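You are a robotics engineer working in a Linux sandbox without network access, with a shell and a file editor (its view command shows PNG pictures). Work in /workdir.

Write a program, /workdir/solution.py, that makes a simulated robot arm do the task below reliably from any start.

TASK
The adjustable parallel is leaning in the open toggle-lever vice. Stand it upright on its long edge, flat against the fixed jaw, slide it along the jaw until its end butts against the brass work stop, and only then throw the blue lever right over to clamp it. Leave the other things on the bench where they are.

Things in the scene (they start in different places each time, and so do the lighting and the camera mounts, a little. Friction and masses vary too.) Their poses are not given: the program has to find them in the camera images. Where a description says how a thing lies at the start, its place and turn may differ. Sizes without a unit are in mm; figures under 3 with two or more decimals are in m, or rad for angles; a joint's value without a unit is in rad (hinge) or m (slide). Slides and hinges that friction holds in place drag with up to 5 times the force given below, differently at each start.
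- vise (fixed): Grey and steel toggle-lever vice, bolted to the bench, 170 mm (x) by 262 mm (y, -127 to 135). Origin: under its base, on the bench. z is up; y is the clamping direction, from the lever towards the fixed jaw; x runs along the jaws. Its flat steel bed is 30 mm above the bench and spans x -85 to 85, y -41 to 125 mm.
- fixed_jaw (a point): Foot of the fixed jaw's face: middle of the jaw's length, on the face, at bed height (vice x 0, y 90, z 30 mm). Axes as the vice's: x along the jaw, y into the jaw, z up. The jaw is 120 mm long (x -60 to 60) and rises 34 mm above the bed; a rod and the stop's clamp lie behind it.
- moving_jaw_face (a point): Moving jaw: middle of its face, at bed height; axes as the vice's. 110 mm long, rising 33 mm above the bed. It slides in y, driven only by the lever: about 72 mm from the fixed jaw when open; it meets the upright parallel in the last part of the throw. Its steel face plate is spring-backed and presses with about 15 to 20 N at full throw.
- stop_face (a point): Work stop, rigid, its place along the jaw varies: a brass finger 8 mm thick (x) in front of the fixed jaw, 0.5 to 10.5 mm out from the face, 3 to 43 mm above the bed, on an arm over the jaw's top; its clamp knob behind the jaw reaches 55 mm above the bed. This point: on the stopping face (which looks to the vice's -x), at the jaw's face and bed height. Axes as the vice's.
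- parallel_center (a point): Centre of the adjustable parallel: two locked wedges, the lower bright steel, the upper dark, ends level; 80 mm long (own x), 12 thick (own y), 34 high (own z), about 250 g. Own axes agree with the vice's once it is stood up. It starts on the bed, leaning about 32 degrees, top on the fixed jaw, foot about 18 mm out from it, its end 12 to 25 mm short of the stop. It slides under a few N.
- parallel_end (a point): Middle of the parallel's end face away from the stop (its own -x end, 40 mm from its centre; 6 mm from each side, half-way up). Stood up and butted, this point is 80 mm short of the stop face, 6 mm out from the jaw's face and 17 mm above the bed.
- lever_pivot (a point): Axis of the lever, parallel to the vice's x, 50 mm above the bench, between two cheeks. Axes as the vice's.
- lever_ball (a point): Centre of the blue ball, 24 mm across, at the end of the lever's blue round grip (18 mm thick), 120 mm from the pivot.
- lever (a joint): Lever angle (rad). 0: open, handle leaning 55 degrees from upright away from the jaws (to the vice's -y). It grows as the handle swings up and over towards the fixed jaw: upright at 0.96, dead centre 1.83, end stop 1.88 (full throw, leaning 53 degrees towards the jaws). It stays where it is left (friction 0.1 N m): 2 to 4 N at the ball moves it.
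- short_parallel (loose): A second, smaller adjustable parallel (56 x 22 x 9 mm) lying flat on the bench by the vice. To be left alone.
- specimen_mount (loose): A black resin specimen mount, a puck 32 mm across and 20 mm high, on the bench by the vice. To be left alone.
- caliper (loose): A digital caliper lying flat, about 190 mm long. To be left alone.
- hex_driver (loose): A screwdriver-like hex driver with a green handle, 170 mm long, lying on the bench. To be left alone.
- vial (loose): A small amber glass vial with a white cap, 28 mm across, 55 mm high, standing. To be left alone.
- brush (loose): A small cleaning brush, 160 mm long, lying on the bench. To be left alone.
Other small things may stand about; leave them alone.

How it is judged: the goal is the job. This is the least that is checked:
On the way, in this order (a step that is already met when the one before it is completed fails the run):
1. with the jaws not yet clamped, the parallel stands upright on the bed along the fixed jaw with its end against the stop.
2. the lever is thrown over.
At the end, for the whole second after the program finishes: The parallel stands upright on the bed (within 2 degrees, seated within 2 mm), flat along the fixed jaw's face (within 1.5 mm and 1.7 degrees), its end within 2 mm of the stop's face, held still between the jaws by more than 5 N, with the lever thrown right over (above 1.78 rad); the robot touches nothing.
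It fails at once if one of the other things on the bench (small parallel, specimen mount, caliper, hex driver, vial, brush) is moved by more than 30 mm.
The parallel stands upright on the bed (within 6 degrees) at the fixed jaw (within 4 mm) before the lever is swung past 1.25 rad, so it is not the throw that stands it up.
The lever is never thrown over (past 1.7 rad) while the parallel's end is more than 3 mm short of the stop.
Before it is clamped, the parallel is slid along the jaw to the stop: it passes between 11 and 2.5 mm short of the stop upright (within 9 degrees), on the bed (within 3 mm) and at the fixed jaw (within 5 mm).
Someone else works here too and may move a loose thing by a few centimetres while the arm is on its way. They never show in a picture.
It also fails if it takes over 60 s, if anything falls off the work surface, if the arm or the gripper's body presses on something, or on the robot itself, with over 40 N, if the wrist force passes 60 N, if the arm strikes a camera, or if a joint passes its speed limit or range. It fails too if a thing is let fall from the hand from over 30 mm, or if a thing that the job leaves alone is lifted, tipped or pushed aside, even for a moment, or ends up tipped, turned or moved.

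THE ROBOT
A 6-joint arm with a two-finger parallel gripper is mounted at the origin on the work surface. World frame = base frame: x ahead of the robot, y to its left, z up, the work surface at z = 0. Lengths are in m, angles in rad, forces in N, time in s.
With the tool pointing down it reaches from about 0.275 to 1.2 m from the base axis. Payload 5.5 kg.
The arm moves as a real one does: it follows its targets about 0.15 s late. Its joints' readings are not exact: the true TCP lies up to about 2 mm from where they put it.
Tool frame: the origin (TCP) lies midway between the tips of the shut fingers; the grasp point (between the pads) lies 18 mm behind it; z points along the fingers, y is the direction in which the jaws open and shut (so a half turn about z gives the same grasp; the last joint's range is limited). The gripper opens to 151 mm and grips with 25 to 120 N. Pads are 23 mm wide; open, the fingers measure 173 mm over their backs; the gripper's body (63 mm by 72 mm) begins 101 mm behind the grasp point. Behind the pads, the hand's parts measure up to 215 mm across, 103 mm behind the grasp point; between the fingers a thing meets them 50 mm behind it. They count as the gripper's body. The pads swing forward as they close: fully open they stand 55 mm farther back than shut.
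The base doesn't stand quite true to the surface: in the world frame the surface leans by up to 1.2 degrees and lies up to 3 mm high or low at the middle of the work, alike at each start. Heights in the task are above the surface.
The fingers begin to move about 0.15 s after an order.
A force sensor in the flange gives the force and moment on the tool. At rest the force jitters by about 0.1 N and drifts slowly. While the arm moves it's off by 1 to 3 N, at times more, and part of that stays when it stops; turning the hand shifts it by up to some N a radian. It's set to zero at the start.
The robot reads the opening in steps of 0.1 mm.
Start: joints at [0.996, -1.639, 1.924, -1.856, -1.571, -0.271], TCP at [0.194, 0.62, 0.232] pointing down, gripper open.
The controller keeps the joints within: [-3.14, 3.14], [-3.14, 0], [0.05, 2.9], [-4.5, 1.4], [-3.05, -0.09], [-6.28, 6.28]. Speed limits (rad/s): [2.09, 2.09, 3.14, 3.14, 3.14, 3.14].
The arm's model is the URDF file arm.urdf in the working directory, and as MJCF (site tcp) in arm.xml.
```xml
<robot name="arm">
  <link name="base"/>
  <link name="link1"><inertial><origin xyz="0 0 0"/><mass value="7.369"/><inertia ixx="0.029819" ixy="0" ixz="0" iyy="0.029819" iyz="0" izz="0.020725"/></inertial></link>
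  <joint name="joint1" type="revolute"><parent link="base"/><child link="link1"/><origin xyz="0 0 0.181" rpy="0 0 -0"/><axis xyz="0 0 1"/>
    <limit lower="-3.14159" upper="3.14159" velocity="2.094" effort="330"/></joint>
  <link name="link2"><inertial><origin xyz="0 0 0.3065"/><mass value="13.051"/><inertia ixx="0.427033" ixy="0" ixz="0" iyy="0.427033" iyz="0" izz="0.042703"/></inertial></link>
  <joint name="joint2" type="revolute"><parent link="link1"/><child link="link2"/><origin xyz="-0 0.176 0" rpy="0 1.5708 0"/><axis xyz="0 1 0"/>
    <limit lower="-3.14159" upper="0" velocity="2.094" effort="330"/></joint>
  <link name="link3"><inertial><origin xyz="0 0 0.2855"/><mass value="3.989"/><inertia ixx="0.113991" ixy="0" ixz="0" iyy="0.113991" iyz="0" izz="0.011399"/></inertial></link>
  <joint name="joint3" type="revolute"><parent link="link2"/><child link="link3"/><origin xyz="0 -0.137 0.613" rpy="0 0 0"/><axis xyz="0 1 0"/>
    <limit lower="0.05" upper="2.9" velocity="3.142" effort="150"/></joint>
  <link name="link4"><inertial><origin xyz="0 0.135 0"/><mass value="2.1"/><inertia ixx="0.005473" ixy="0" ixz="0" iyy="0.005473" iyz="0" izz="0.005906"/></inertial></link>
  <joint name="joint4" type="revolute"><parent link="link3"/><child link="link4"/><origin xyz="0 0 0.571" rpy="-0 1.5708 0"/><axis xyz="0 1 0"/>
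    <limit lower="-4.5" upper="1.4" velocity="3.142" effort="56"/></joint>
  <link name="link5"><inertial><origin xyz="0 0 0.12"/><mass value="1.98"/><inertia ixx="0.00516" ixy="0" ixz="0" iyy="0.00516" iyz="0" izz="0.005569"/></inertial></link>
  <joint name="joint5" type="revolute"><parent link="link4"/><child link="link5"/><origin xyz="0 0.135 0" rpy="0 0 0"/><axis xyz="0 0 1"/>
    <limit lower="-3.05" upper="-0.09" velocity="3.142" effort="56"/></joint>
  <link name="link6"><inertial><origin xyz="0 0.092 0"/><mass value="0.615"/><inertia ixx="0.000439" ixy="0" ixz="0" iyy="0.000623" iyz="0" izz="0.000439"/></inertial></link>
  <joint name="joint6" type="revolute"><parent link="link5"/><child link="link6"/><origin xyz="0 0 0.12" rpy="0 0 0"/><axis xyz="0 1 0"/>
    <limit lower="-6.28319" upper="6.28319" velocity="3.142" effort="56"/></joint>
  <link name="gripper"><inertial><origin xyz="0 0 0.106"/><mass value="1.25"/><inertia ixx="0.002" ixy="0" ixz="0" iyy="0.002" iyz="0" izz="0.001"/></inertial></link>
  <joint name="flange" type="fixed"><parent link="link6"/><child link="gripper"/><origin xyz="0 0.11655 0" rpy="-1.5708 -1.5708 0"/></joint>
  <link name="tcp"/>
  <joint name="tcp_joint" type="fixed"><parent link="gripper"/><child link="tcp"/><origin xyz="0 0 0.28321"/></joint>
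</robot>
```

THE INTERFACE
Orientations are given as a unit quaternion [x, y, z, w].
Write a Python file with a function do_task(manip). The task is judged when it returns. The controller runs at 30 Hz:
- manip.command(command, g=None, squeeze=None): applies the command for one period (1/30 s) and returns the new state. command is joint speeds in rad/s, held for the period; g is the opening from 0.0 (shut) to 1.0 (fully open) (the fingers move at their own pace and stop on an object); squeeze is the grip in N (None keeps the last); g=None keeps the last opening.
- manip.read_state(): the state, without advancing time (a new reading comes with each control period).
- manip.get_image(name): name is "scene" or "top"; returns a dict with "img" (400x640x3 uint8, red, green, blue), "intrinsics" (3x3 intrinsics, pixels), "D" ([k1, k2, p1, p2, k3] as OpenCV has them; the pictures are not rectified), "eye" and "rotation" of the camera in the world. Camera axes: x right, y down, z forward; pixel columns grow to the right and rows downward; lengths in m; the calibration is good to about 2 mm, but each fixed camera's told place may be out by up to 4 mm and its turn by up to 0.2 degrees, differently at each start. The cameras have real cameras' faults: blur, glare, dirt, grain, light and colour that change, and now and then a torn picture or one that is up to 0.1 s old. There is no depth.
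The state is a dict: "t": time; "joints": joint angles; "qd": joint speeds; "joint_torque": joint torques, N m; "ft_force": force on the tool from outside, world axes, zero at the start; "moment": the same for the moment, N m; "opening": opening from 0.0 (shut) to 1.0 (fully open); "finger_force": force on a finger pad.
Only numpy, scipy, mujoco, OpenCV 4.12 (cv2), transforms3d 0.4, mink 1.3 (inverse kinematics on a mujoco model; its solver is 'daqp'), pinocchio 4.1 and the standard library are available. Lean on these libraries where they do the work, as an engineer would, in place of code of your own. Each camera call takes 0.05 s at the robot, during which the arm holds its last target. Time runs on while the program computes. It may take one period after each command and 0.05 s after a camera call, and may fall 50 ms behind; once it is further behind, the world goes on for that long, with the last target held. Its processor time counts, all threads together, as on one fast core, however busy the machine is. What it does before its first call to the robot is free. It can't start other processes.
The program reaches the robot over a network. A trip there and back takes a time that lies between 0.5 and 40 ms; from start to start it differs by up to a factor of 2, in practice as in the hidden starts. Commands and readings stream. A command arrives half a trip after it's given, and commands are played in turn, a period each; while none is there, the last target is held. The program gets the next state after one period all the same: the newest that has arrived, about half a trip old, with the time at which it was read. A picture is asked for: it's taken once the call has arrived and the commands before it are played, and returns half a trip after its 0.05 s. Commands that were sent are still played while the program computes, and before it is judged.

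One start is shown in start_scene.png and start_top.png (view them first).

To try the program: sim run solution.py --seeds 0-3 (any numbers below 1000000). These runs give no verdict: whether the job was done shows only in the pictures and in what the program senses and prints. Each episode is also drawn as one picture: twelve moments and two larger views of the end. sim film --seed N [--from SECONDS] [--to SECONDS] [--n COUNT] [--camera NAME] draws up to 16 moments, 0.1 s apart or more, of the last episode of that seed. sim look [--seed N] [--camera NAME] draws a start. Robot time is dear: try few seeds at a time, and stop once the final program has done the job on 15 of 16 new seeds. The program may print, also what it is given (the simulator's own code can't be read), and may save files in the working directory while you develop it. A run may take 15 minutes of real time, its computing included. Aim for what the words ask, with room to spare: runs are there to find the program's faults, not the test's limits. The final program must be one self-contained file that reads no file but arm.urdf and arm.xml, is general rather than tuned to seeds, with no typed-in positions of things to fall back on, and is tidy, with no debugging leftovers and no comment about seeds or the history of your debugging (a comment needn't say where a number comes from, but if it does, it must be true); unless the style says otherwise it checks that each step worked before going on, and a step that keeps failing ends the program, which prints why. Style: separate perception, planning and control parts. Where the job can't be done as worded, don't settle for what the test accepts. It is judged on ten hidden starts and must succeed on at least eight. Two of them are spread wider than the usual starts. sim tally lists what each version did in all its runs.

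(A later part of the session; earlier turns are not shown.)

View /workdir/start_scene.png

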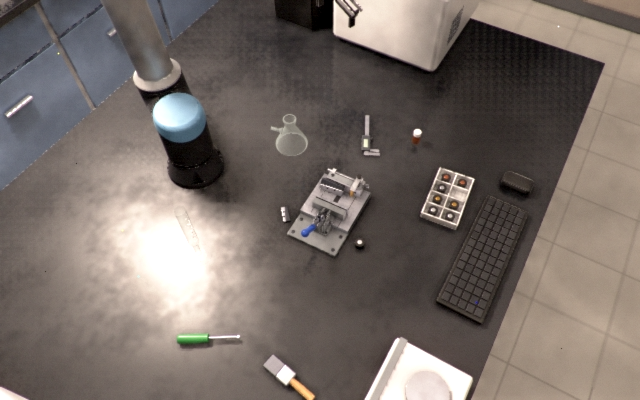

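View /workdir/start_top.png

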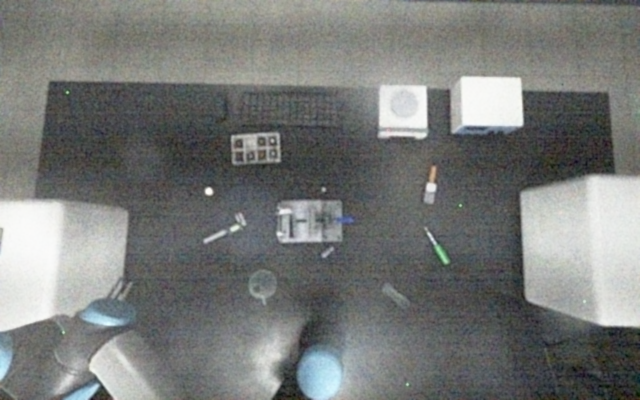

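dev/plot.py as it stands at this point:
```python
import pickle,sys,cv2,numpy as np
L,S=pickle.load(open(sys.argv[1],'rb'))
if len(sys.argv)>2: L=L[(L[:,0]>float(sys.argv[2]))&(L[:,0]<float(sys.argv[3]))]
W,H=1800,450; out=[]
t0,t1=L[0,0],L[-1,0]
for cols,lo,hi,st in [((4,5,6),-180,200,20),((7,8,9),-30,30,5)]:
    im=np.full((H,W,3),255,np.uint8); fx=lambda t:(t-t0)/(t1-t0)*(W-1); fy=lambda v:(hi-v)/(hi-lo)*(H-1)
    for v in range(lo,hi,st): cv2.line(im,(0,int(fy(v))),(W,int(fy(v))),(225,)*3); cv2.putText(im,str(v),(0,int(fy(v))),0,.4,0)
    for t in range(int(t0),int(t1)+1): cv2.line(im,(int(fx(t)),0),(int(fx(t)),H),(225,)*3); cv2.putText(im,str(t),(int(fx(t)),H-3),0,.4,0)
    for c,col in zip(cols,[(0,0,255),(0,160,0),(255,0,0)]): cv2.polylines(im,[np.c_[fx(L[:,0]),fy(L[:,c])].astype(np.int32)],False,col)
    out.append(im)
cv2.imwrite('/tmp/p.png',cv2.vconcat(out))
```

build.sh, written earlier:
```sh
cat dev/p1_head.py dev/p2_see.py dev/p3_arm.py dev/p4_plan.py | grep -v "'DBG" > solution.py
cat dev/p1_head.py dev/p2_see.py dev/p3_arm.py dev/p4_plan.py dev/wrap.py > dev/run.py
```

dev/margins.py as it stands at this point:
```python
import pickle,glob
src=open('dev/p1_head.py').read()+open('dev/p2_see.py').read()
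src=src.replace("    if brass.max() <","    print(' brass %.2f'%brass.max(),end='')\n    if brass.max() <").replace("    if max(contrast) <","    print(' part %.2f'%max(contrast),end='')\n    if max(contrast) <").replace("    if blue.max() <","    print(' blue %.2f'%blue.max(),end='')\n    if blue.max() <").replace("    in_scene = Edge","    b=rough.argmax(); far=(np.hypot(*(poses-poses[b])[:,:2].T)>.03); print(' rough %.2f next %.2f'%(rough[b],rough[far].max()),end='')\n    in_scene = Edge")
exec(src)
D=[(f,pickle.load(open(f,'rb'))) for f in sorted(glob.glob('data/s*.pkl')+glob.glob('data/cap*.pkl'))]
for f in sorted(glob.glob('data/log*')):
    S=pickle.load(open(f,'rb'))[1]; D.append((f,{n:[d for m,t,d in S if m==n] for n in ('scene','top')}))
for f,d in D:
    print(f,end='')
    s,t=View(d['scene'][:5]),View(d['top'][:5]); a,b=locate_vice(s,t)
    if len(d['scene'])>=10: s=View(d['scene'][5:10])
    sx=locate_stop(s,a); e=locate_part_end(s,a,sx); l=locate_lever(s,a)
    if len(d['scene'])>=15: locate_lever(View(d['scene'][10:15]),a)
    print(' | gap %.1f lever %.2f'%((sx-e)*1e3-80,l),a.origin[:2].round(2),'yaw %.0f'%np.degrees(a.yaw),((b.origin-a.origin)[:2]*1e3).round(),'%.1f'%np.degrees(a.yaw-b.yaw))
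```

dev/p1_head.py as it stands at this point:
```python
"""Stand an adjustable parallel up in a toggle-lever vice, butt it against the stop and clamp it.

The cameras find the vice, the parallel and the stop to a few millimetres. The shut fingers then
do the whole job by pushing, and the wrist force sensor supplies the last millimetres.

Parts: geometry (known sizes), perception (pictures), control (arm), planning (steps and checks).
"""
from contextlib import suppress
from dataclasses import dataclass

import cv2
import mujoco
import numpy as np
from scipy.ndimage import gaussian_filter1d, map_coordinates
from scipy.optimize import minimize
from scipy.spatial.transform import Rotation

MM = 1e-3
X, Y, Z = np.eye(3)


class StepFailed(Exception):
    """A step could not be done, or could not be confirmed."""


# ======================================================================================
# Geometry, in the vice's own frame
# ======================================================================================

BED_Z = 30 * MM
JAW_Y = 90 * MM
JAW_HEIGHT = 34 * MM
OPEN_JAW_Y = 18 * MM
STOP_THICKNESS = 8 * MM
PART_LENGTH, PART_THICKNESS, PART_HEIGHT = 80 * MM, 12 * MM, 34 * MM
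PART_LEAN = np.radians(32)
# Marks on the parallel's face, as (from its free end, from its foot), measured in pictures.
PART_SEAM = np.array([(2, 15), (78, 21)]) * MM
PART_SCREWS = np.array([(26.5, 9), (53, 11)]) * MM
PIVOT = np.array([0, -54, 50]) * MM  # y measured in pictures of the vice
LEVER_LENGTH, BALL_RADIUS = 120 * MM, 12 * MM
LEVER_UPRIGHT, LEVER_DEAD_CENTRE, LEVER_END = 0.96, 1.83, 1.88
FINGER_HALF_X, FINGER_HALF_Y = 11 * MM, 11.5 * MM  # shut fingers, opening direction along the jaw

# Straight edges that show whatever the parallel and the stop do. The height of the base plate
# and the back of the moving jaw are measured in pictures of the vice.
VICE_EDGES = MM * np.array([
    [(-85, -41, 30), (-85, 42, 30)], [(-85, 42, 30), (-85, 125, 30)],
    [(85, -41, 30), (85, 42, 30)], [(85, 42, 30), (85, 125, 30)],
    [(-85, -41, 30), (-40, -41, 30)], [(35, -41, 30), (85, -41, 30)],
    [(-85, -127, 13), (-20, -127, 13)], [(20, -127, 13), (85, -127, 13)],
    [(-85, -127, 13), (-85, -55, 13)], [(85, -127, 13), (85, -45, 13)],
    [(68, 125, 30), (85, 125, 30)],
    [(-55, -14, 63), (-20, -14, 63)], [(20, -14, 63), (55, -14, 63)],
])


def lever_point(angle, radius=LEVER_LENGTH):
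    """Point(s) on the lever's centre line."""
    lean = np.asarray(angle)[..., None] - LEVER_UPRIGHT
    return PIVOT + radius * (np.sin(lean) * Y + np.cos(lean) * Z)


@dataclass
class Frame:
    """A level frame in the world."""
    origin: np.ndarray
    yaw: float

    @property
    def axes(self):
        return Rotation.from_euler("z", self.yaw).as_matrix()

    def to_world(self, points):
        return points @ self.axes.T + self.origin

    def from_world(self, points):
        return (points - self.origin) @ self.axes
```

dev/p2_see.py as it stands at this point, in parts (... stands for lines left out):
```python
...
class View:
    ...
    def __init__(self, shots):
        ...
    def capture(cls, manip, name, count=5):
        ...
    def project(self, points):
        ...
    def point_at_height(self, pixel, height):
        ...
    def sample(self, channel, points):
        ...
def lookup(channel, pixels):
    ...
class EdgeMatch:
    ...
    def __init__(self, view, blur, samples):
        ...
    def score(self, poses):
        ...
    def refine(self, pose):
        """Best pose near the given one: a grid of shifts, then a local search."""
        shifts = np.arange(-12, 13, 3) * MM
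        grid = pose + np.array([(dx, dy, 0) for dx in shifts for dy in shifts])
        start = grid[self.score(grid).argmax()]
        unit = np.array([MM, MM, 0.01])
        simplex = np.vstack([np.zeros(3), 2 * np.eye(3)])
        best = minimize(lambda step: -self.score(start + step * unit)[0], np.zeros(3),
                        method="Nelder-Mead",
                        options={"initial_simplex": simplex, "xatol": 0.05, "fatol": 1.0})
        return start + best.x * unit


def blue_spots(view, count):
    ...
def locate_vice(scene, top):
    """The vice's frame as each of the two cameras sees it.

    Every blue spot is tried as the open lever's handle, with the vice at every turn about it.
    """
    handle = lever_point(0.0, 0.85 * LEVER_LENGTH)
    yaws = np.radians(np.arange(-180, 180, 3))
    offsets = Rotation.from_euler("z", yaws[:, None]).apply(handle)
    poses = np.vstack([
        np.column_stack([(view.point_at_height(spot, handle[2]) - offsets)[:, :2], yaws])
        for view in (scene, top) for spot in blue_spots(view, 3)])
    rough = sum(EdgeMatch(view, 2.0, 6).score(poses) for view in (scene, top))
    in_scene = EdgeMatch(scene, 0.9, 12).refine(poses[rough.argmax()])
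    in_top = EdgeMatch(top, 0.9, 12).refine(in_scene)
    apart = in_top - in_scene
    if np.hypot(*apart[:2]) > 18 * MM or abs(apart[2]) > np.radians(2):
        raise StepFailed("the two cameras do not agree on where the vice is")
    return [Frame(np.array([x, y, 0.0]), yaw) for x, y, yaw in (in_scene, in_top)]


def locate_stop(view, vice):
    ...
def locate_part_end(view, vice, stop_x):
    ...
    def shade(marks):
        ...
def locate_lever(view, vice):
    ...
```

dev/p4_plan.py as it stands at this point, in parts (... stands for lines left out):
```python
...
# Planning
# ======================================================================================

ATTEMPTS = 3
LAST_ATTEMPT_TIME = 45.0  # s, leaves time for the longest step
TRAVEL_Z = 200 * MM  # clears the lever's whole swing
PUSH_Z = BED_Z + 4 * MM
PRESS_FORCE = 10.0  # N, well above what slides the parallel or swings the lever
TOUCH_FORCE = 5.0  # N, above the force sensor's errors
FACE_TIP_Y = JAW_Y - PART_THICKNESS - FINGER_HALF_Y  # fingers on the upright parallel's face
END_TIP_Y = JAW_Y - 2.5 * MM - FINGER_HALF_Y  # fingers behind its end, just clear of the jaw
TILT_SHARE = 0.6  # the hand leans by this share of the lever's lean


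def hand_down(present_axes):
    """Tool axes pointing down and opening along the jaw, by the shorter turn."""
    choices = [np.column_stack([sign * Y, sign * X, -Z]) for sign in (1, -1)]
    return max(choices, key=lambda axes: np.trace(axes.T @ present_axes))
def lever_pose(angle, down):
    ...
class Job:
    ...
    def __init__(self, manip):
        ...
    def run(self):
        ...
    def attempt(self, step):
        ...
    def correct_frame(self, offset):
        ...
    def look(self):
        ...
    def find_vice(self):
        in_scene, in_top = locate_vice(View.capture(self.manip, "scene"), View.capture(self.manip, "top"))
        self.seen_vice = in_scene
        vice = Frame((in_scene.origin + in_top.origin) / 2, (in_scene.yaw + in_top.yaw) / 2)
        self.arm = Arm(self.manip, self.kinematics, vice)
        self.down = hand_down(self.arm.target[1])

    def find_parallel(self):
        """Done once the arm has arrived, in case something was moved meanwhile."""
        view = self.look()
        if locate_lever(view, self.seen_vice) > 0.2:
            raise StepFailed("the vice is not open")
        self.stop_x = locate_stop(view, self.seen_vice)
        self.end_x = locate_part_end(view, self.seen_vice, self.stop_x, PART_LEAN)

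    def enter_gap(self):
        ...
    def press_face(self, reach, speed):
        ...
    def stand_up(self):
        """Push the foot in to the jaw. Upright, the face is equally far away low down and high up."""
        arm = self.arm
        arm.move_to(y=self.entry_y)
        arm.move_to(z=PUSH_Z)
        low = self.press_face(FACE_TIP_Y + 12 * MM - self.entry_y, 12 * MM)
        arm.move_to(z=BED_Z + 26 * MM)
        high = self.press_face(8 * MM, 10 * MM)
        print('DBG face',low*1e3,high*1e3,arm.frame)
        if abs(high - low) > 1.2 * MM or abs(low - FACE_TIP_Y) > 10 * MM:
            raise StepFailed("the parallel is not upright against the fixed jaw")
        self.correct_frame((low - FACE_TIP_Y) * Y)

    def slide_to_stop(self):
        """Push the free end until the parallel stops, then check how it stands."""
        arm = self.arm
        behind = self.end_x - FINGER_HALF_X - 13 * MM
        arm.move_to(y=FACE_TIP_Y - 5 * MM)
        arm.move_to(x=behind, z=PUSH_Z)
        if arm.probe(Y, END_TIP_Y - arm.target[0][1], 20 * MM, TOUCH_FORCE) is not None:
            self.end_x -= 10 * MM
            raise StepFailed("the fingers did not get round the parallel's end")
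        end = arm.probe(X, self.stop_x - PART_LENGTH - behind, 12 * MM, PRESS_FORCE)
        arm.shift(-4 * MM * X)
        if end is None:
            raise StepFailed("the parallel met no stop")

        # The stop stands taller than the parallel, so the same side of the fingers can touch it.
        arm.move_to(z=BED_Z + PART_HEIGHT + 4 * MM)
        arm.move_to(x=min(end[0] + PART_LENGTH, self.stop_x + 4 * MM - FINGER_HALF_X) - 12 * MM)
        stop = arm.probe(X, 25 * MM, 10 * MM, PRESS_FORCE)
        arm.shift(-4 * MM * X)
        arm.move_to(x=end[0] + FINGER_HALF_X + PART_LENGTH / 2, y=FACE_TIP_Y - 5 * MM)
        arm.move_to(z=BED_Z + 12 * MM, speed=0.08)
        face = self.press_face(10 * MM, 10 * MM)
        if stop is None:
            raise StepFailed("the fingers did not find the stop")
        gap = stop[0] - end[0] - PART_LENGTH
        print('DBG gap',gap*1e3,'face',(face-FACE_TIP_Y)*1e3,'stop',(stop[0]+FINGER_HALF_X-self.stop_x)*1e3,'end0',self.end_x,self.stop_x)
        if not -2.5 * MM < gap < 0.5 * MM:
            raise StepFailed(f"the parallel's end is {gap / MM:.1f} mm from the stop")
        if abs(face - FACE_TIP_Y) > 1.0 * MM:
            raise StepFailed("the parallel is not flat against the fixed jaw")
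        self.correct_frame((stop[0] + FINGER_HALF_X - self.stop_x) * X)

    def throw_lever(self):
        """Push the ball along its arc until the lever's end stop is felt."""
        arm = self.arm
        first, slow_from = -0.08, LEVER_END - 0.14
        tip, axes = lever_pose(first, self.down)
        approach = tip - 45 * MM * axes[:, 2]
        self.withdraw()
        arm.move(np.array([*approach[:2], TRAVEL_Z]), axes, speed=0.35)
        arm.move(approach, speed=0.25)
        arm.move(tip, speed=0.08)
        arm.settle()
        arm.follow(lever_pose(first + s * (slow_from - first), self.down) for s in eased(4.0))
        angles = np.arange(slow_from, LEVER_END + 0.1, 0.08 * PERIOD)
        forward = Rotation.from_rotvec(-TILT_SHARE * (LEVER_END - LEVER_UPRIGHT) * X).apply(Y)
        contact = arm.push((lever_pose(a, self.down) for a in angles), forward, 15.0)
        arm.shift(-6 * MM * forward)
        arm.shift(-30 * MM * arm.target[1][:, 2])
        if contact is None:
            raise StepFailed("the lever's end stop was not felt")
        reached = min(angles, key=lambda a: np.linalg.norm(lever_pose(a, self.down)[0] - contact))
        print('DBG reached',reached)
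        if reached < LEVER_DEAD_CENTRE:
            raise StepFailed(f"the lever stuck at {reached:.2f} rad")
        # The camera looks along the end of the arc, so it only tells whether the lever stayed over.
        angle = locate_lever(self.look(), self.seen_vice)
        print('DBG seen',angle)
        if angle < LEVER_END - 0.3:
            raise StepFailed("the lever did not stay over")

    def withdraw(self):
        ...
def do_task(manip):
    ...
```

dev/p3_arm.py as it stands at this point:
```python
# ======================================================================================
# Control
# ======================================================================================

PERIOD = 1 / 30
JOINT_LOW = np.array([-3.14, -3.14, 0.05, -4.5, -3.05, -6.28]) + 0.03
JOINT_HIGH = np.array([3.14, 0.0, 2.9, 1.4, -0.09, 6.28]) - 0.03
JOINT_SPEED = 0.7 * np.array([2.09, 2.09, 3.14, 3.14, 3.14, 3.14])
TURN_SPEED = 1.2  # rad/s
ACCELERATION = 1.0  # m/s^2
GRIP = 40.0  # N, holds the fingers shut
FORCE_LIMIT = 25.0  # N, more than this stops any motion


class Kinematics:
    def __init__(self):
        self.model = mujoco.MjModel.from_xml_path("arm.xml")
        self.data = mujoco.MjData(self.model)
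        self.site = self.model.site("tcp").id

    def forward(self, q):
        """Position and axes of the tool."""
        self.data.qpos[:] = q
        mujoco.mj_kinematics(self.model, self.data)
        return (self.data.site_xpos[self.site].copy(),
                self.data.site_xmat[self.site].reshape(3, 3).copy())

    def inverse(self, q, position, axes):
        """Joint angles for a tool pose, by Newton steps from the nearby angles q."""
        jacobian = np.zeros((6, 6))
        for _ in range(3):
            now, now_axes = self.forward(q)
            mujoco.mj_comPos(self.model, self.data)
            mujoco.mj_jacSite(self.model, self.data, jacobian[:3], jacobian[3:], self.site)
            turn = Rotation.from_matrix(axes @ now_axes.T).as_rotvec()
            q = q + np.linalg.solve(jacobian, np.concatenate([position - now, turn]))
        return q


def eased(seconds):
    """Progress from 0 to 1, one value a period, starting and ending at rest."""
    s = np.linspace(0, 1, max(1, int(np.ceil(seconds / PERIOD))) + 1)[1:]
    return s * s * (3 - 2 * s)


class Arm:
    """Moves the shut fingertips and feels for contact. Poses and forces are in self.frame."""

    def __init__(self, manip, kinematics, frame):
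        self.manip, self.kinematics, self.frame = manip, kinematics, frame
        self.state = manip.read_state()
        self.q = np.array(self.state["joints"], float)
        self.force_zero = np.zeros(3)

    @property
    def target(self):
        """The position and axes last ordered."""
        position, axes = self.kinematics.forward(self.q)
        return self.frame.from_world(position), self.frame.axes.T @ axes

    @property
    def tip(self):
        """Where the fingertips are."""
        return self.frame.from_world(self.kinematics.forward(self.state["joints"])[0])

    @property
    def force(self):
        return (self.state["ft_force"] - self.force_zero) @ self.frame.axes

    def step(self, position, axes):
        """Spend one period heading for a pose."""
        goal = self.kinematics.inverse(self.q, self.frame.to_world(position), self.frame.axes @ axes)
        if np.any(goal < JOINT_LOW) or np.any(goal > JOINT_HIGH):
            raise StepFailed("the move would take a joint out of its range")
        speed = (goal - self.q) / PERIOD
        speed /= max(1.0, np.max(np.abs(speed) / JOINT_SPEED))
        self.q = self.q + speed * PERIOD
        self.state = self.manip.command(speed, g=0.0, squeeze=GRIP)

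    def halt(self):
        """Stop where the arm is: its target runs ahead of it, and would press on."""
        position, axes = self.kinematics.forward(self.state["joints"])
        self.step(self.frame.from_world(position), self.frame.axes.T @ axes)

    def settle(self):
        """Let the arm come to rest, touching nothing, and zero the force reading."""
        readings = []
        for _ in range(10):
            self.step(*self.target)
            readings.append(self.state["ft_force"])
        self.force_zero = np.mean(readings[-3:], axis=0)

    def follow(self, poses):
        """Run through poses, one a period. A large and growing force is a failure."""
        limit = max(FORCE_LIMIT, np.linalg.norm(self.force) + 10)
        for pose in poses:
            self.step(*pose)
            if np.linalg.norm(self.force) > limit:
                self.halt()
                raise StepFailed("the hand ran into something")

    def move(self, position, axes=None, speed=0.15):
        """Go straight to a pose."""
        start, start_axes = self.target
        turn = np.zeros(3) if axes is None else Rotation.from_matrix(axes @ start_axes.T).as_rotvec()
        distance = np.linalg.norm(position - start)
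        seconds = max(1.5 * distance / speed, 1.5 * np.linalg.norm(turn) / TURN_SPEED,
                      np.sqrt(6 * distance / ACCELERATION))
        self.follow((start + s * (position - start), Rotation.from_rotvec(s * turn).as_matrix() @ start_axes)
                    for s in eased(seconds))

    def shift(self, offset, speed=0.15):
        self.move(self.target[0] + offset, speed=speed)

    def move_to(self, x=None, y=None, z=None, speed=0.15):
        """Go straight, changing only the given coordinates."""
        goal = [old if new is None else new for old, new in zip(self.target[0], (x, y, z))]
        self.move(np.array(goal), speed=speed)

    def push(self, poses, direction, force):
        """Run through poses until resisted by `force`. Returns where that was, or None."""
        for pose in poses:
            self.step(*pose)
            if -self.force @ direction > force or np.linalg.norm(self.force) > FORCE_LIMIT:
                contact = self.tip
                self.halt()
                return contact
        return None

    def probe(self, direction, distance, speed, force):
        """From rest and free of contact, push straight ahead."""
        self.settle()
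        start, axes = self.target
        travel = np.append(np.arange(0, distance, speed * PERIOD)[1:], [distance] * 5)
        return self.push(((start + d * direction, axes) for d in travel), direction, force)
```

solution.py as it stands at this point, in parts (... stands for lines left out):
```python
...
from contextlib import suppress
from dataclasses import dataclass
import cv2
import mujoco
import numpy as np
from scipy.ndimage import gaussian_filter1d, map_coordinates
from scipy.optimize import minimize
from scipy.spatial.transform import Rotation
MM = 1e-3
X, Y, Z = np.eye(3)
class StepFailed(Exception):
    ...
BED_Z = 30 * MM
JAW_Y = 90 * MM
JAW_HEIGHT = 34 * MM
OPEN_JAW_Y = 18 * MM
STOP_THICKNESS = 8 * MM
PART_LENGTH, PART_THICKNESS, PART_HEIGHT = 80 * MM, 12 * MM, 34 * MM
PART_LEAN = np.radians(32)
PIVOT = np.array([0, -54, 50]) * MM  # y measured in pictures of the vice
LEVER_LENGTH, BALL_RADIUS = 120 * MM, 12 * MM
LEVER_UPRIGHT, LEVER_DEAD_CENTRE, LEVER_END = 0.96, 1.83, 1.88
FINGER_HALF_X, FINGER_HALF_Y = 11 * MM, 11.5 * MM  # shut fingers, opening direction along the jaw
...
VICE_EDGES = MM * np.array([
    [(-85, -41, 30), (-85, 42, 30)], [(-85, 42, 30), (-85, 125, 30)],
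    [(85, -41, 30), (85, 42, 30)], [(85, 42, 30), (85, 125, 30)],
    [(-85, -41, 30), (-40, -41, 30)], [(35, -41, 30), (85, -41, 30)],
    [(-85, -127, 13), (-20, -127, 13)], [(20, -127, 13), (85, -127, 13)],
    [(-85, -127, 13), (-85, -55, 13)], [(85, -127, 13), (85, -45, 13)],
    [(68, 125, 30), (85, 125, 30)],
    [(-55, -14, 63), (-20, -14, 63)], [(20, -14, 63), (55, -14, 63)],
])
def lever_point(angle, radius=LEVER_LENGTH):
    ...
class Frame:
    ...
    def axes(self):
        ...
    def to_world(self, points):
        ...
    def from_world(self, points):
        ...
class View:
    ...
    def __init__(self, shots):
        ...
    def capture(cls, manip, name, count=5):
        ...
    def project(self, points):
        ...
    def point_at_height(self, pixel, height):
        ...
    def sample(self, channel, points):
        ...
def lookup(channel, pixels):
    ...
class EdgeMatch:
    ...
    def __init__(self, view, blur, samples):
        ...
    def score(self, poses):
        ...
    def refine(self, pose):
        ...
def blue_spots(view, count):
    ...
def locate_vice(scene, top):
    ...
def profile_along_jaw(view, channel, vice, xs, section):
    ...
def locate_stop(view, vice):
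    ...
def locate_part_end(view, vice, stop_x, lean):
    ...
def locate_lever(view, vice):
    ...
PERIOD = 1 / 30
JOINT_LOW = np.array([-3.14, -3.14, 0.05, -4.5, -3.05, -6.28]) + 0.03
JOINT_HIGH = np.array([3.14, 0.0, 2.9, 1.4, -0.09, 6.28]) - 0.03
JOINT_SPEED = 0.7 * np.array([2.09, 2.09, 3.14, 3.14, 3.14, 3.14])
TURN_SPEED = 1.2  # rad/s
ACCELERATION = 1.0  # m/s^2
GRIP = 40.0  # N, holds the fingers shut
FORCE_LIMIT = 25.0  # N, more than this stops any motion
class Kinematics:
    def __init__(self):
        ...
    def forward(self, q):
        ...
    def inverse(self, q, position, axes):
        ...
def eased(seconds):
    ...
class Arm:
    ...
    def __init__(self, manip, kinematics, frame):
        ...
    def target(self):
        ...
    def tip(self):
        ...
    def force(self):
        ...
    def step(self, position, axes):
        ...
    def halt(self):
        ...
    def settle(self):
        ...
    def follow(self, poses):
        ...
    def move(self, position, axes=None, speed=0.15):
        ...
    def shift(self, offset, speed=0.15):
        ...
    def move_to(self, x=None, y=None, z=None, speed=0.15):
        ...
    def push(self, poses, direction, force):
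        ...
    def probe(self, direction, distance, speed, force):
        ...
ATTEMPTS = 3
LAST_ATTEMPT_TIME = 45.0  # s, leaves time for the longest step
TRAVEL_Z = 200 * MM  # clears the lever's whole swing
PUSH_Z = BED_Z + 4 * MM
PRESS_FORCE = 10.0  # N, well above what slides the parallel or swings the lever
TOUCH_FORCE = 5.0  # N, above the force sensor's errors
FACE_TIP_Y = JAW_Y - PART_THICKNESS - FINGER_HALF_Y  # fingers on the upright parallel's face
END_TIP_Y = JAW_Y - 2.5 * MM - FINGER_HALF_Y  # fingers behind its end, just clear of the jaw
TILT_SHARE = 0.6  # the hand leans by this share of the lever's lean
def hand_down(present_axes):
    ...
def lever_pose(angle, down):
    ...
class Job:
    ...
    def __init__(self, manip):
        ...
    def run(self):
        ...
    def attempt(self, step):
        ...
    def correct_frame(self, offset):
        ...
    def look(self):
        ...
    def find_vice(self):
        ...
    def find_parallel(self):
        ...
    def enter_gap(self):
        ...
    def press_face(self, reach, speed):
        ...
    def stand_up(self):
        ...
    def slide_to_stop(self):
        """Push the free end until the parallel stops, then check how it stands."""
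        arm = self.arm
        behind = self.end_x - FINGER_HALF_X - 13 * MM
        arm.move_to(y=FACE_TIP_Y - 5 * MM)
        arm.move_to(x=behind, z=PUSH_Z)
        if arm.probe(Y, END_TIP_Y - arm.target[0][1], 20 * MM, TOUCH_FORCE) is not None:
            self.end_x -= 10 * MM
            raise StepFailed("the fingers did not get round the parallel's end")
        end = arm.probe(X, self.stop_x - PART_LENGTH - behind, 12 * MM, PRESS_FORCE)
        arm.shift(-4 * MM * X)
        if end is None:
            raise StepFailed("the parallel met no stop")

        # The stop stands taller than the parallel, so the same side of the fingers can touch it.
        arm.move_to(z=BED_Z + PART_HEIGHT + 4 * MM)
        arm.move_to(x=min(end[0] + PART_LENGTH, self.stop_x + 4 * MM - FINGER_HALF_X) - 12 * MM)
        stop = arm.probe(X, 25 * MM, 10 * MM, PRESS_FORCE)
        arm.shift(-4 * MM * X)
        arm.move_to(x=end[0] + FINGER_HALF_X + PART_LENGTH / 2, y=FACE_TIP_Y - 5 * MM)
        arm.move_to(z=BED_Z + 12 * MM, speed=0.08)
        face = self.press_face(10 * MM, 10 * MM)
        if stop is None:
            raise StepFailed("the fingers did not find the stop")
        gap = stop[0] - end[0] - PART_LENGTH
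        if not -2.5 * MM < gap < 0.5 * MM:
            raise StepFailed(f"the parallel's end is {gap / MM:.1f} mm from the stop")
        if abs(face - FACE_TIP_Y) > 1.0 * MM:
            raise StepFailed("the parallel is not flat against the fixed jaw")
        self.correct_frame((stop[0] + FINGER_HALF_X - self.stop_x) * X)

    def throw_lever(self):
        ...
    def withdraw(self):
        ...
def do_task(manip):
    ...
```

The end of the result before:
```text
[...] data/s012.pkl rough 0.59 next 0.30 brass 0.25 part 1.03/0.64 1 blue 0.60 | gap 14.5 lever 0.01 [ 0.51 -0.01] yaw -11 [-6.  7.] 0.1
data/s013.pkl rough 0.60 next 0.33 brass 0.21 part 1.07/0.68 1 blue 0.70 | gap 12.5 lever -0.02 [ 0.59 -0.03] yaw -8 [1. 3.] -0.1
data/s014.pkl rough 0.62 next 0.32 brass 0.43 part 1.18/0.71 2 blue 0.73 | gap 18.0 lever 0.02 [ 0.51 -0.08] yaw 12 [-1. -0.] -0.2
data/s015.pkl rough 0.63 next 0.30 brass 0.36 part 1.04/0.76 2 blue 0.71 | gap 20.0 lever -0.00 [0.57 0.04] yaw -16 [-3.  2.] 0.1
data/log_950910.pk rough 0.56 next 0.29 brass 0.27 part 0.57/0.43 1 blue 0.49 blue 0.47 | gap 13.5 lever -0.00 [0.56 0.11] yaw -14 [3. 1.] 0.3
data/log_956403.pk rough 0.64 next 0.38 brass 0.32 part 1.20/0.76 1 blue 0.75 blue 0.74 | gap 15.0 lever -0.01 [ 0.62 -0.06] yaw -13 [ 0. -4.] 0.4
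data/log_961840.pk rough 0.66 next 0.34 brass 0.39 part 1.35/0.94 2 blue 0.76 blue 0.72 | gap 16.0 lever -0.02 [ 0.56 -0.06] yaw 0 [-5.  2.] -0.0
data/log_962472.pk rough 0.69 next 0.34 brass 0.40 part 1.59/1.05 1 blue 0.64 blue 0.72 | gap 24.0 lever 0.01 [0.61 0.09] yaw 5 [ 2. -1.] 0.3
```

```bash
cd /workdir; python - <<'E'
def edit(f,*pairs):
    s=open(f).read()
    for a,b in pairs:
        assert a in s,a
        s=s.replace(a,b)
    open(f,'w').write(s)
edit('dev/p1_head.py',("[(2, 15), (78, 21)]","[(2, 16), (78, 22)]"),("[(26.5, 9), (53, 11)]","[(26.5, 10), (53, 12)]"),
 ("STOP_THICKNESS = 8 * MM\n","STOP_THICKNESS = 8 * MM\nSTOP_ARM_OVERHANG = 1.2 * MM  # of the stop's arm beyond the stopping face, measured by touch\n"))
edit('dev/p2_see.py',("np.arange(-12, 13, 3)","np.arange(-21, 22, 3)"),("> 18 * MM or abs(apart[2]) > np.radians(2)","> 28 * MM or abs(apart[2]) > np.radians(2.5)"))
s=open('dev/p2_see.py').read(); open('dev/p2_see.py','w').write(''.join(l for l in s.splitlines(True) if 'DBG' not in l))
edit('dev/p4_plan.py',("self.stop_x, PART_LEAN)","self.stop_x)"),
 ("FACE_TIP_Y + 12 * MM - self.entry_y","FACE_TIP_Y + SIGHT_ERROR - self.entry_y"),
 (" or abs(low - FACE_TIP_Y) > 10 * MM"," or abs(low - FACE_TIP_Y) > SIGHT_ERROR"),
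 ("TILT_SHARE = 0.6","SIGHT_ERROR = 15 * MM  # the most by which the cameras may misplace the vice\nTILT_SHARE = 0.6"),
 ("""        end = arm.probe(X, self.stop_x - PART_LENGTH - behind, 12 * MM, PRESS_FORCE)
""","""        butted = self.stop_x - PART_LENGTH - FINGER_HALF_X
        end = arm.probe(X, butted + SIGHT_ERROR - behind, 12 * MM, PRESS_FORCE)
"""),
 ("""        arm.move_to(x=min(end[0] + PART_LENGTH, self.stop_x + 4 * MM - FINGER_HALF_X) - 12 * MM)
        stop = arm.probe(X, 25 * MM""","""        arm.move_to(x=end[0] + PART_LENGTH - 9 * MM)
        stop = arm.probe(X, 35 * MM"""),
 ("The stop stands taller than the parallel, so the same side of the fingers can touch it.","The stop's arm stands taller than the parallel, so the same side of the fingers can touch it."),
 ("gap = stop[0] - end[0] - PART_LENGTH","gap = stop[0] + STOP_ARM_OVERHANG - end[0] - PART_LENGTH"),
 ("not -2.5 * MM < gap < 0.5 * MM","abs(gap) > 1.2 * MM"),
 ("self.correct_frame((stop[0] + FINGER_HALF_X - self.stop_x) * X)","self.correct_frame((end[0] - butted) * X)"),
 ("""        contact = arm.push((lever_pose(a, self.down) for a in angles), forward, 15.0)
""","""        drag = max(0.0, -arm.force @ forward)
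        print('DBG drag',drag)
        contact = arm.push((lever_pose(a, self.down) for a in angles), forward, drag + PRESS_FORCE)
"""),
 ("well above what slides the parallel or swings the lever","well above what slides the parallel"))
edit('dev/p3_arm.py',("FORCE_LIMIT = 25.0","FORCE_LIMIT = 30.0"))
E
sh dev/build.sh; python dev/margins.py | awk '{print $(NF-10),$(NF-9),$(NF-8),$(NF-7)}' | tr '\n' ';'; echo
sed 's/^        self.arm = Arm(self.manip, self.kinematics, vice)/        vice = Frame(vice.to_world(np.array([0.008,-0.012,0])), vice.yaw); self.arm = Arm(self.manip, self.kinematics, vice)/; s/^        self.end_x = locate_part_end(view, self.seen_vice, self.stop_x)/&+0.012/' dev/run.py > dev/inj1.py
sed 's/^        self.arm = Arm(self.manip, self.kinematics, vice)/        vice = Frame(vice.to_world(np.array([-0.008,0.013,0])), vice.yaw+0.015); self.arm = Arm(self.manip, self.kinematics, vice)/' dev/run.py > dev/inj2.py
sim run dev/inj1.py --seeds 22; sim run dev/inj2.py --seeds 23
python - <<'E'
import pickle,glob,numpy as np
for f in sorted(glob.glob('/workdir/data/log*')):
    L,S=pickle.load(open(f,'rb')); k=L[:,5].argmin(); M=L[k+30:k+160]; print(f,np.linalg.norm(M[:,7:10],axis=1).max().round(1))
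E
```

```text
19.5 lever -0.03 [0.64;gap 23.5 lever -0.00;12.5 lever -0.02 [;gap 15.5 lever -0.02;19.5 lever -0.06 [;lever 0.01 [ 0.58;gap 21.5 lever 0.01;14.0 lever 0.00 [;21.5 lever -0.02 [;18.5 lever -0.01 [;11.0 lever -0.04 [;gap 24.0 lever 0.00;17.0 lever -0.01 [;lever -0.00 [ 0.62;gap 23.5 lever 0.00;lever -0.02 [ 0.53;lever 0.03 [ 0.62;21.0 lever 0.05 [;17.0 lever -0.01 [;gap 20.0 lever -0.01;gap 17.0 lever 0.01;25.0 lever -0.02 [;13.0 lever -0.01 [;lever -0.04 [ 0.59;lever 0.00 [ 0.59;gap 17.0 lever 0.02;22.0 lever -0.01 [0.58;gap 14.5 lever 0.02;lever -0.02 [ 0.58;gap 23.5 lever -0.02;14.5 lever -0.01 [;gap 16.0 lever 0.01;gap 23.0 lever -0.02;lever 0.00 [ 0.65;17.5 lever -0.01 [;gap 14.0 lever 0.00;14.5 lever 0.01 [;12.5 lever -0.02 [;18.0 lever 0.02 [;gap 20.0 lever -0.00;gap 13.5 lever -0.00;lever -0.01 [ 0.62;16.0 lever -0.02 [;24.0 lever 0.01 [0.61;
seed 22: ran (35.48 s, 0.06 s of it while the program computed)
  peaks (forces smoothed over 0.04 s; joint_speed as a share of its limit): {'wrist_N': 17.35, 'joint_speed': 0.38}
  printed:
    enter gap: the fingers came down on the open jaw
    DBG face 77.95642058176297 78.01566729572063 Frame(origin=array([ 0.61757699,  0.08013577, -0.00288756]), yaw=np.float64(0.08688192542686363))
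    slide to stop: the fingers did not get round the parallel's end
    slide to stop: the parallel met no stop
    slide to stop: the parallel met no stop
    Giving up. slide to stop: the parallel met no stop
    data/log_962472.pk
seed 22 drawn, picture: /workdir/pics/film_49_22.png
1 run
seed 23: ran (39.18 s, 0.07 s of it while the program computed)
  peaks (forces smoothed over 0.04 s; joint_speed as a share of its limit): {'wrist_N': 19.89, 'joint_speed': 0.42}
  printed:
    DBG face 53.916031322885544 53.90514105302856 Frame(origin=array([ 0.61751746, -0.04426668, -0.00326167]), yaw=np.float64(-0.22091277120660247))
    DBG gap -0.13193955248838596 face -0.406171117837667 stop 7.988424002463593 end0 -0.05500000000000001 0.039999999999999994
    DBG drag 2.638829629705917
    DBG reached 1.883999999999996
    DBG seen 1.8971999065188325
    The parallel is upright, butted against the stop and clamped.
    data/log_956403.pk
seed 23 drawn, picture: /workdir/pics/film_50_23.png
1 run
/workdir/data/log_950910.pk 5.8
/workdir/data/log_956403.pk 6.2
/workdir/data/log_961840.pk 6.2
/workdir/data/log_962472.pk 2.3
```

```bash
cd /workdir; python dev/plot.py data/log_962472.pk 14 36; python -c "
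import cv2
a=cv2.imread('pics/film_49_22.png'); cv2.imwrite('/tmp/z.png',cv2.resize(a[780:1000,820:1080],None,fx=4,fy=4,interpolation=cv2.INTER_CUBIC))"
```

View /tmp/p.png

View /tmp/z.png

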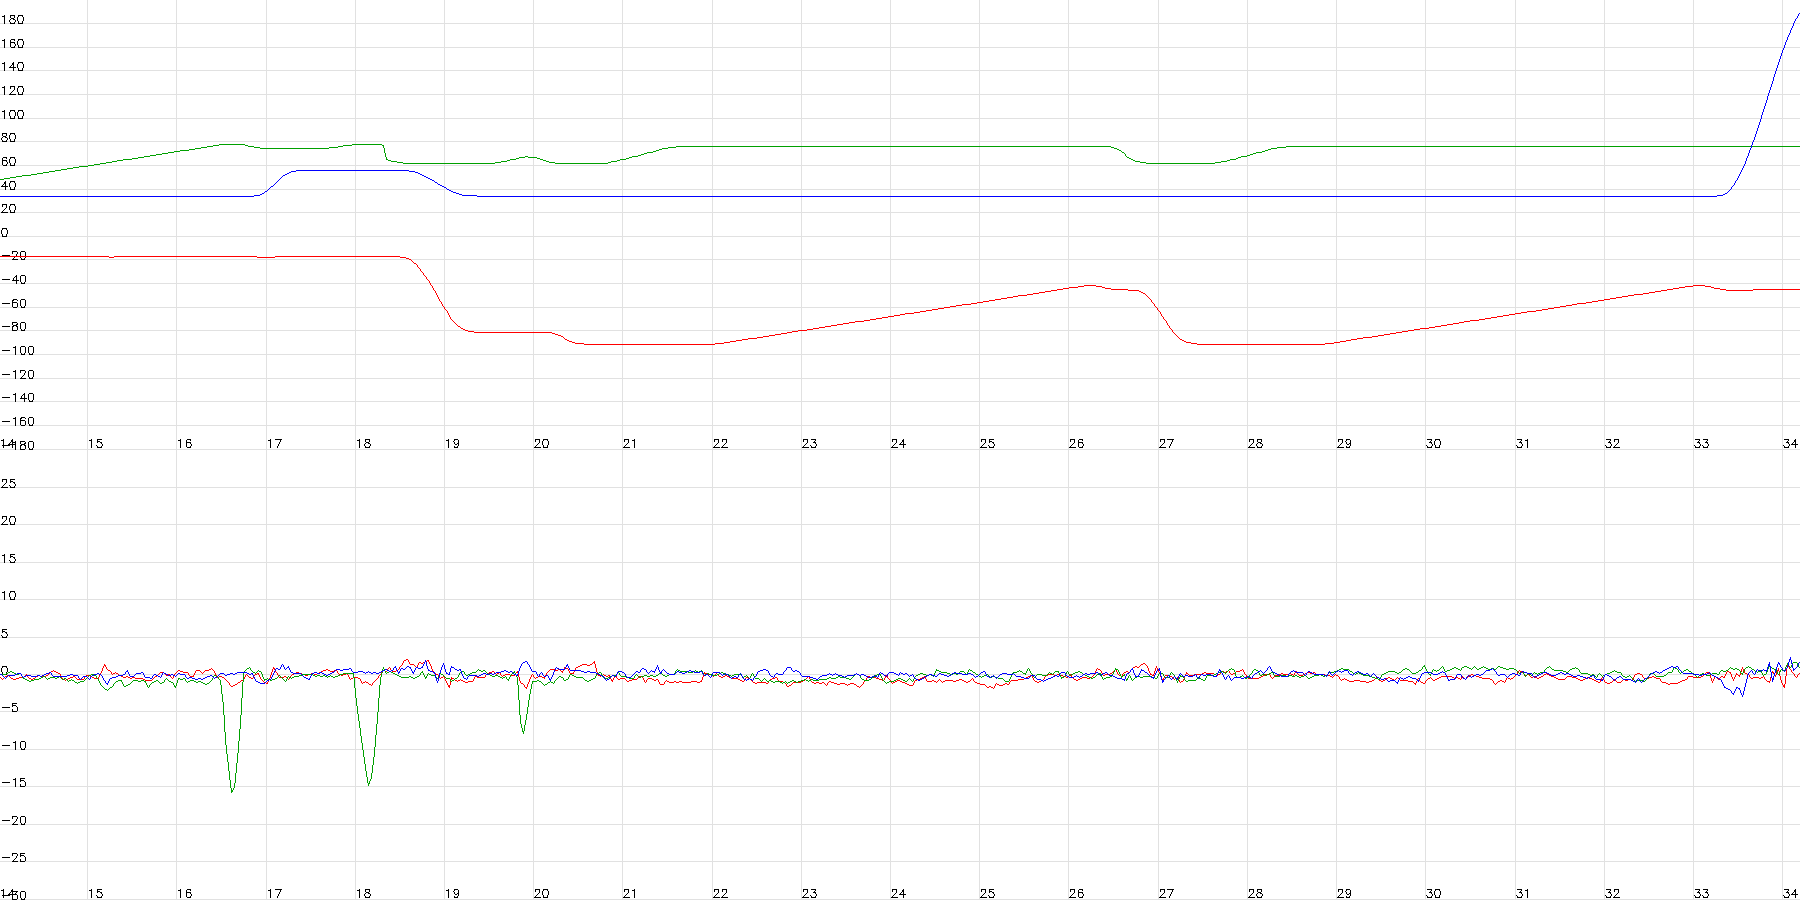

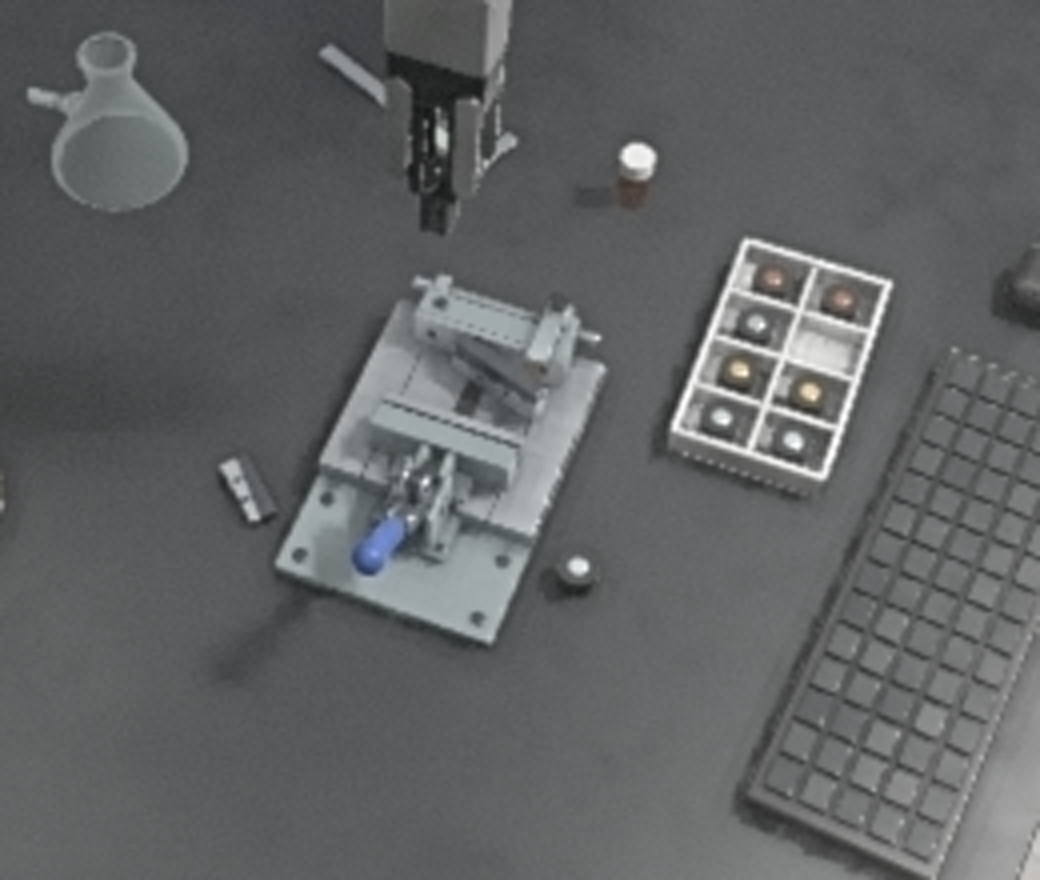

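```bash
cd /workdir; python - <<'E'
def edit(f,*pairs):
    s=open(f).read()
    for a,b in pairs:
        assert a in s,a
        s=s.replace(a,b)
    open(f,'w').write(s)
edit('dev/p4_plan.py',("self.end_x - FINGER_HALF_X - 13 * MM","self.end_x - FINGER_HALF_X - SIGHT_ERROR - 4 * MM"),
("""            self.end_x -= 10 * MM
""","""            # Pushing on an end that overhangs the jaw swings the other end out.
            arm.move_to(y=OPEN_JAW_Y + FINGER_HALF_Y + 6 * MM)
            arm.move_to(x=self.end_x + PART_LENGTH / 2 - SIGHT_ERROR)
            self.press_face(40 * MM, 15 * MM)
            self.end_x -= SIGHT_ERROR
"""))
E
sh dev/build.sh
sed 's/^        self.arm = Arm(self.manip, self.kinematics, vice)/        vice = Frame(vice.to_world(np.array([0.008,-0.012,0])), vice.yaw); self.arm = Arm(self.manip, self.kinematics, vice)/; s/^        self.end_x = locate_part_end(view, self.seen_vice, self.stop_x)/&+0.018/' dev/run.py > dev/inj1.py; sim run dev/inj1.py --seeds 22; sed -n '/^# Planning/,$p' solution.py; awk 'length>110' solution.py
```

```text
seed 22: ran (48.44 s, 0.06 s of it while the program computed)
  peaks (forces smoothed over 0.04 s; joint_speed as a share of its limit): {'wrist_N': 17.21, 'joint_speed': 0.41}
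  printed:
    enter gap: the fingers came down on the open jaw
    DBG face 77.97646524373619 78.04137319351041 Frame(origin=array([ 0.61757699,  0.08013577, -0.00297972]), yaw=np.float64(0.08688192542686363))
    slide to stop: the fingers did not get round the parallel's end
    DBG gap 0.09065589093765203 face -0.13353241310058717 stop -7.821517171945742 end0 -0.0665 0.0345
    DBG drag 4.207925692950169
    DBG reached 1.8813333333333293
    DBG seen 1.8629251198859251
    The parallel is upright, butted against the stop and clamped.
    data/log_962472.pk
seed 22 drawn, picture: /workdir/pics/film_51_22.png
1 run
# Planning
# ======================================================================================

ATTEMPTS = 3
LAST_ATTEMPT_TIME = 45.0  # s, leaves time for the longest step
TRAVEL_Z = 200 * MM  # clears the lever's whole swing
PUSH_Z = BED_Z + 4 * MM
PRESS_FORCE = 10.0  # N, well above what slides the parallel
TOUCH_FORCE = 5.0  # N, above the force sensor's errors
FACE_TIP_Y = JAW_Y - PART_THICKNESS - FINGER_HALF_Y  # fingers on the upright parallel's face
END_TIP_Y = JAW_Y - 2.5 * MM - FINGER_HALF_Y  # fingers behind its end, just clear of the jaw
SIGHT_ERROR = 15 * MM  # the most by which the cameras may misplace the vice
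TILT_SHARE = 0.6  # the hand leans by this share of the lever's lean


def hand_down(present_axes):
    """Tool axes pointing down and opening along the jaw, by the shorter turn."""
    choices = [np.column_stack([sign * Y, sign * X, -Z]) for sign in (1, -1)]
    return max(choices, key=lambda axes: np.trace(axes.T @ present_axes))


def lever_pose(angle, down):
    """Tool pose with the side of the shut fingers against the back of the ball.

    The hand leans with the lever, so that it pushes along the arc, and the ball rolls down
    the fingers without sliding.
    """
    tilt = TILT_SHARE * (angle - LEVER_UPRIGHT)
    turn = Rotation.from_rotvec(-tilt * X).as_matrix()
    overlap = 18 * MM - BALL_RADIUS * (1 - TILT_SHARE) * angle
    tip = lever_point(angle) - turn @ ((BALL_RADIUS + FINGER_HALF_Y) * Y + overlap * Z)
    return tip, turn @ down


class Job:
    """The steps of the task. Each one checks its result, and can be tried again."""

    def __init__(self, manip):
        self.manip = manip
        self.kinematics = Kinematics()
        self.arm = None  # works in the vice's frame, which touches then correct
        self.seen_vice = None  # the vice's frame as the scene camera has it
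        self.down = None
        self.stop_x = self.end_x = None
        self.entry_y = OPEN_JAW_Y + 22 * MM  # midway between the open jaw and the parallel's foot

    def run(self):
        for step in (self.find_vice, self.find_parallel, self.enter_gap, self.stand_up,
                     self.slide_to_stop, self.throw_lever):
            self.attempt(step)

    def attempt(self, step):
        name = step.__name__.replace("_", " ")
        for _ in range(ATTEMPTS):
            try:
                return step()
            except StepFailed as failure:
                reason = f"{name}: {failure}"
                print(reason)
            if self.manip.read_state()["t"] > LAST_ATTEMPT_TIME:
                break
        raise StepFailed(reason)

    def correct_frame(self, offset):
        """Shift the working frame by what a touch has shown it to be off."""
        frame = self.arm.frame
        self.arm.frame = Frame(frame.to_world(offset), frame.yaw)

    def look(self):
        """Go up and behind the fixed jaw, out of the camera's way, and take a picture."""
        self.withdraw()
        self.arm.move(np.array([-30 * MM, JAW_Y + 50 * MM, TRAVEL_Z]), self.down, speed=0.45)
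        self.arm.settle()
        return View.capture(self.manip, "scene")

    def find_vice(self):
        in_scene, in_top = locate_vice(View.capture(self.manip, "scene"), View.capture(self.manip, "top"))
        self.seen_vice = in_scene
        vice = Frame((in_scene.origin + in_top.origin) / 2, (in_scene.yaw + in_top.yaw) / 2)
        self.arm = Arm(self.manip, self.kinematics, vice)
        self.down = hand_down(self.arm.target[1])

    def find_parallel(self):
        """Done once the arm has arrived, in case something was moved meanwhile."""
        view = self.look()
        if locate_lever(view, self.seen_vice) > 0.2:
            raise StepFailed("the vice is not open")
        self.stop_x = locate_stop(view, self.seen_vice)
        self.end_x = locate_part_end(view, self.seen_vice, self.stop_x)

    def enter_gap(self):
        """Lower the fingers between the open jaw and the parallel, and feel for the bed."""
        arm = self.arm
        above = BED_Z + JAW_HEIGHT + 8 * MM
        middle = self.end_x + PART_LENGTH / 2
        arm.move(np.array([middle, self.entry_y, above + 25 * MM]), speed=0.25)
        arm.move_to(z=above)
        if arm.probe(-Z, 18 * MM, 10 * MM, TOUCH_FORCE) is not None:
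            self.entry_y += 6 * MM
            arm.move_to(z=above)
            raise StepFailed("the fingers came down on the open jaw")
        arm.move_to(z=BED_Z + 12 * MM, speed=0.04)
        bed = arm.probe(-Z, 22 * MM, 6 * MM, TOUCH_FORCE)
        if bed is None or bed[2] > BED_Z + 9 * MM:
            self.entry_y -= 6 * MM
            arm.move_to(z=above)
            raise StepFailed("the bed is not where it should be")
        self.correct_frame((bed[2] - BED_Z) * Z)
        arm.move_to(z=PUSH_Z)

    def press_face(self, reach, speed):
        """Press the parallel to the fixed jaw and back off. Returns the fingers' y in contact."""
        contact = self.arm.probe(Y, reach, speed, PRESS_FORCE)
        if contact is None:
            raise StepFailed("the fingers met no parallel at the fixed jaw")
        self.arm.move_to(y=contact[1] - 4 * MM)
        return contact[1]

    def stand_up(self):
        """Push the foot in to the jaw. Upright, the face is equally far away low down and high up."""
        arm = self.arm
        arm.move_to(y=self.entry_y)
        arm.move_to(z=PUSH_Z)
        low = self.press_face(FACE_TIP_Y + SIGHT_ERROR - self.entry_y, 12 * MM)
        arm.move_to(z=BED_Z + 26 * MM)
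        high = self.press_face(8 * MM, 10 * MM)
        if abs(high - low) > 1.2 * MM or abs(low - FACE_TIP_Y) > SIGHT_ERROR:
            raise StepFailed("the parallel is not upright against the fixed jaw")
        self.correct_frame((low - FACE_TIP_Y) * Y)

    def slide_to_stop(self):
        """Push the free end until the parallel stops, then check how it stands."""
        arm = self.arm
        behind = self.end_x - FINGER_HALF_X - SIGHT_ERROR - 4 * MM
        arm.move_to(y=FACE_TIP_Y - 5 * MM)
        arm.move_to(x=behind, z=PUSH_Z)
        if arm.probe(Y, END_TIP_Y - arm.target[0][1], 20 * MM, TOUCH_FORCE) is not None:
            # Pushing on an end that overhangs the jaw swings the other end out.
            arm.move_to(y=OPEN_JAW_Y + FINGER_HALF_Y + 6 * MM)
            arm.move_to(x=self.end_x + PART_LENGTH / 2 - SIGHT_ERROR)
            self.press_face(40 * MM, 15 * MM)
            self.end_x -= SIGHT_ERROR
            raise StepFailed("the fingers did not get round the parallel's end")
        butted = self.stop_x - PART_LENGTH - FINGER_HALF_X
        end = arm.probe(X, butted + SIGHT_ERROR - behind, 12 * MM, PRESS_FORCE)
        arm.shift(-4 * MM * X)
        if end is None:
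            raise StepFailed("the parallel met no stop")

        # The stop's arm stands taller than the parallel, so the same side of the fingers can touch it.
        arm.move_to(z=BED_Z + PART_HEIGHT + 4 * MM)
        arm.move_to(x=end[0] + PART_LENGTH - 9 * MM)
        stop = arm.probe(X, 35 * MM, 10 * MM, PRESS_FORCE)
        arm.shift(-4 * MM * X)
        arm.move_to(x=end[0] + FINGER_HALF_X + PART_LENGTH / 2, y=FACE_TIP_Y - 5 * MM)
        arm.move_to(z=BED_Z + 12 * MM, speed=0.08)
        face = self.press_face(10 * MM, 10 * MM)
        if stop is None:
            raise StepFailed("the fingers did not find the stop")
        gap = stop[0] + STOP_ARM_OVERHANG - end[0] - PART_LENGTH
        if abs(gap) > 1.2 * MM:
            raise StepFailed(f"the parallel's end is {gap / MM:.1f} mm from the stop")
        if abs(face - FACE_TIP_Y) > 1.0 * MM:
            raise StepFailed("the parallel is not flat against the fixed jaw")
        self.correct_frame((end[0] - butted) * X)

    def throw_lever(self):
        """Push the ball along its arc until the lever's end stop is felt."""
        arm = self.arm
        first, slow_from = -0.08, LEVER_END - 0.14
        tip, axes = lever_pose(first, self.down)
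        approach = tip - 45 * MM * axes[:, 2]
        self.withdraw()
        arm.move(np.array([*approach[:2], TRAVEL_Z]), axes, speed=0.35)
        arm.move(approach, speed=0.25)
        arm.move(tip, speed=0.08)
        arm.settle()
        arm.follow(lever_pose(first + s * (slow_from - first), self.down) for s in eased(4.0))
        angles = np.arange(slow_from, LEVER_END + 0.1, 0.08 * PERIOD)
        forward = Rotation.from_rotvec(-TILT_SHARE * (LEVER_END - LEVER_UPRIGHT) * X).apply(Y)
        drag = max(0.0, -arm.force @ forward)
        contact = arm.push((lever_pose(a, self.down) for a in angles), forward, drag + PRESS_FORCE)
        arm.shift(-6 * MM * forward)
        arm.shift(-30 * MM * arm.target[1][:, 2])
        if contact is None:
            raise StepFailed("the lever's end stop was not felt")
        reached = min(angles, key=lambda a: np.linalg.norm(lever_pose(a, self.down)[0] - contact))
        if reached < LEVER_DEAD_CENTRE:
            raise StepFailed(f"the lever stuck at {reached:.2f} rad")
        # The camera looks along the end of the arc, so it only tells whether the lever stayed over.
        angle = locate_lever(self.look(), self.seen_vice)
        if angle < LEVER_END - 0.3:
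            raise StepFailed("the lever did not stay over")

    def withdraw(self):
        """Lift the hand clear of the vice."""
        if self.arm is not None:
            self.arm.move_to(z=max(TRAVEL_Z, self.arm.target[0][2]), speed=0.3)


def do_task(manip):
    job = Job(manip)
    try:
        job.run()
    except StepFailed as failure:
        print(f"Giving up. {failure}")
        with suppress(StepFailed):
            job.withdraw()
    else:
        print("The parallel is upright, butted against the stop and clamped.")
```

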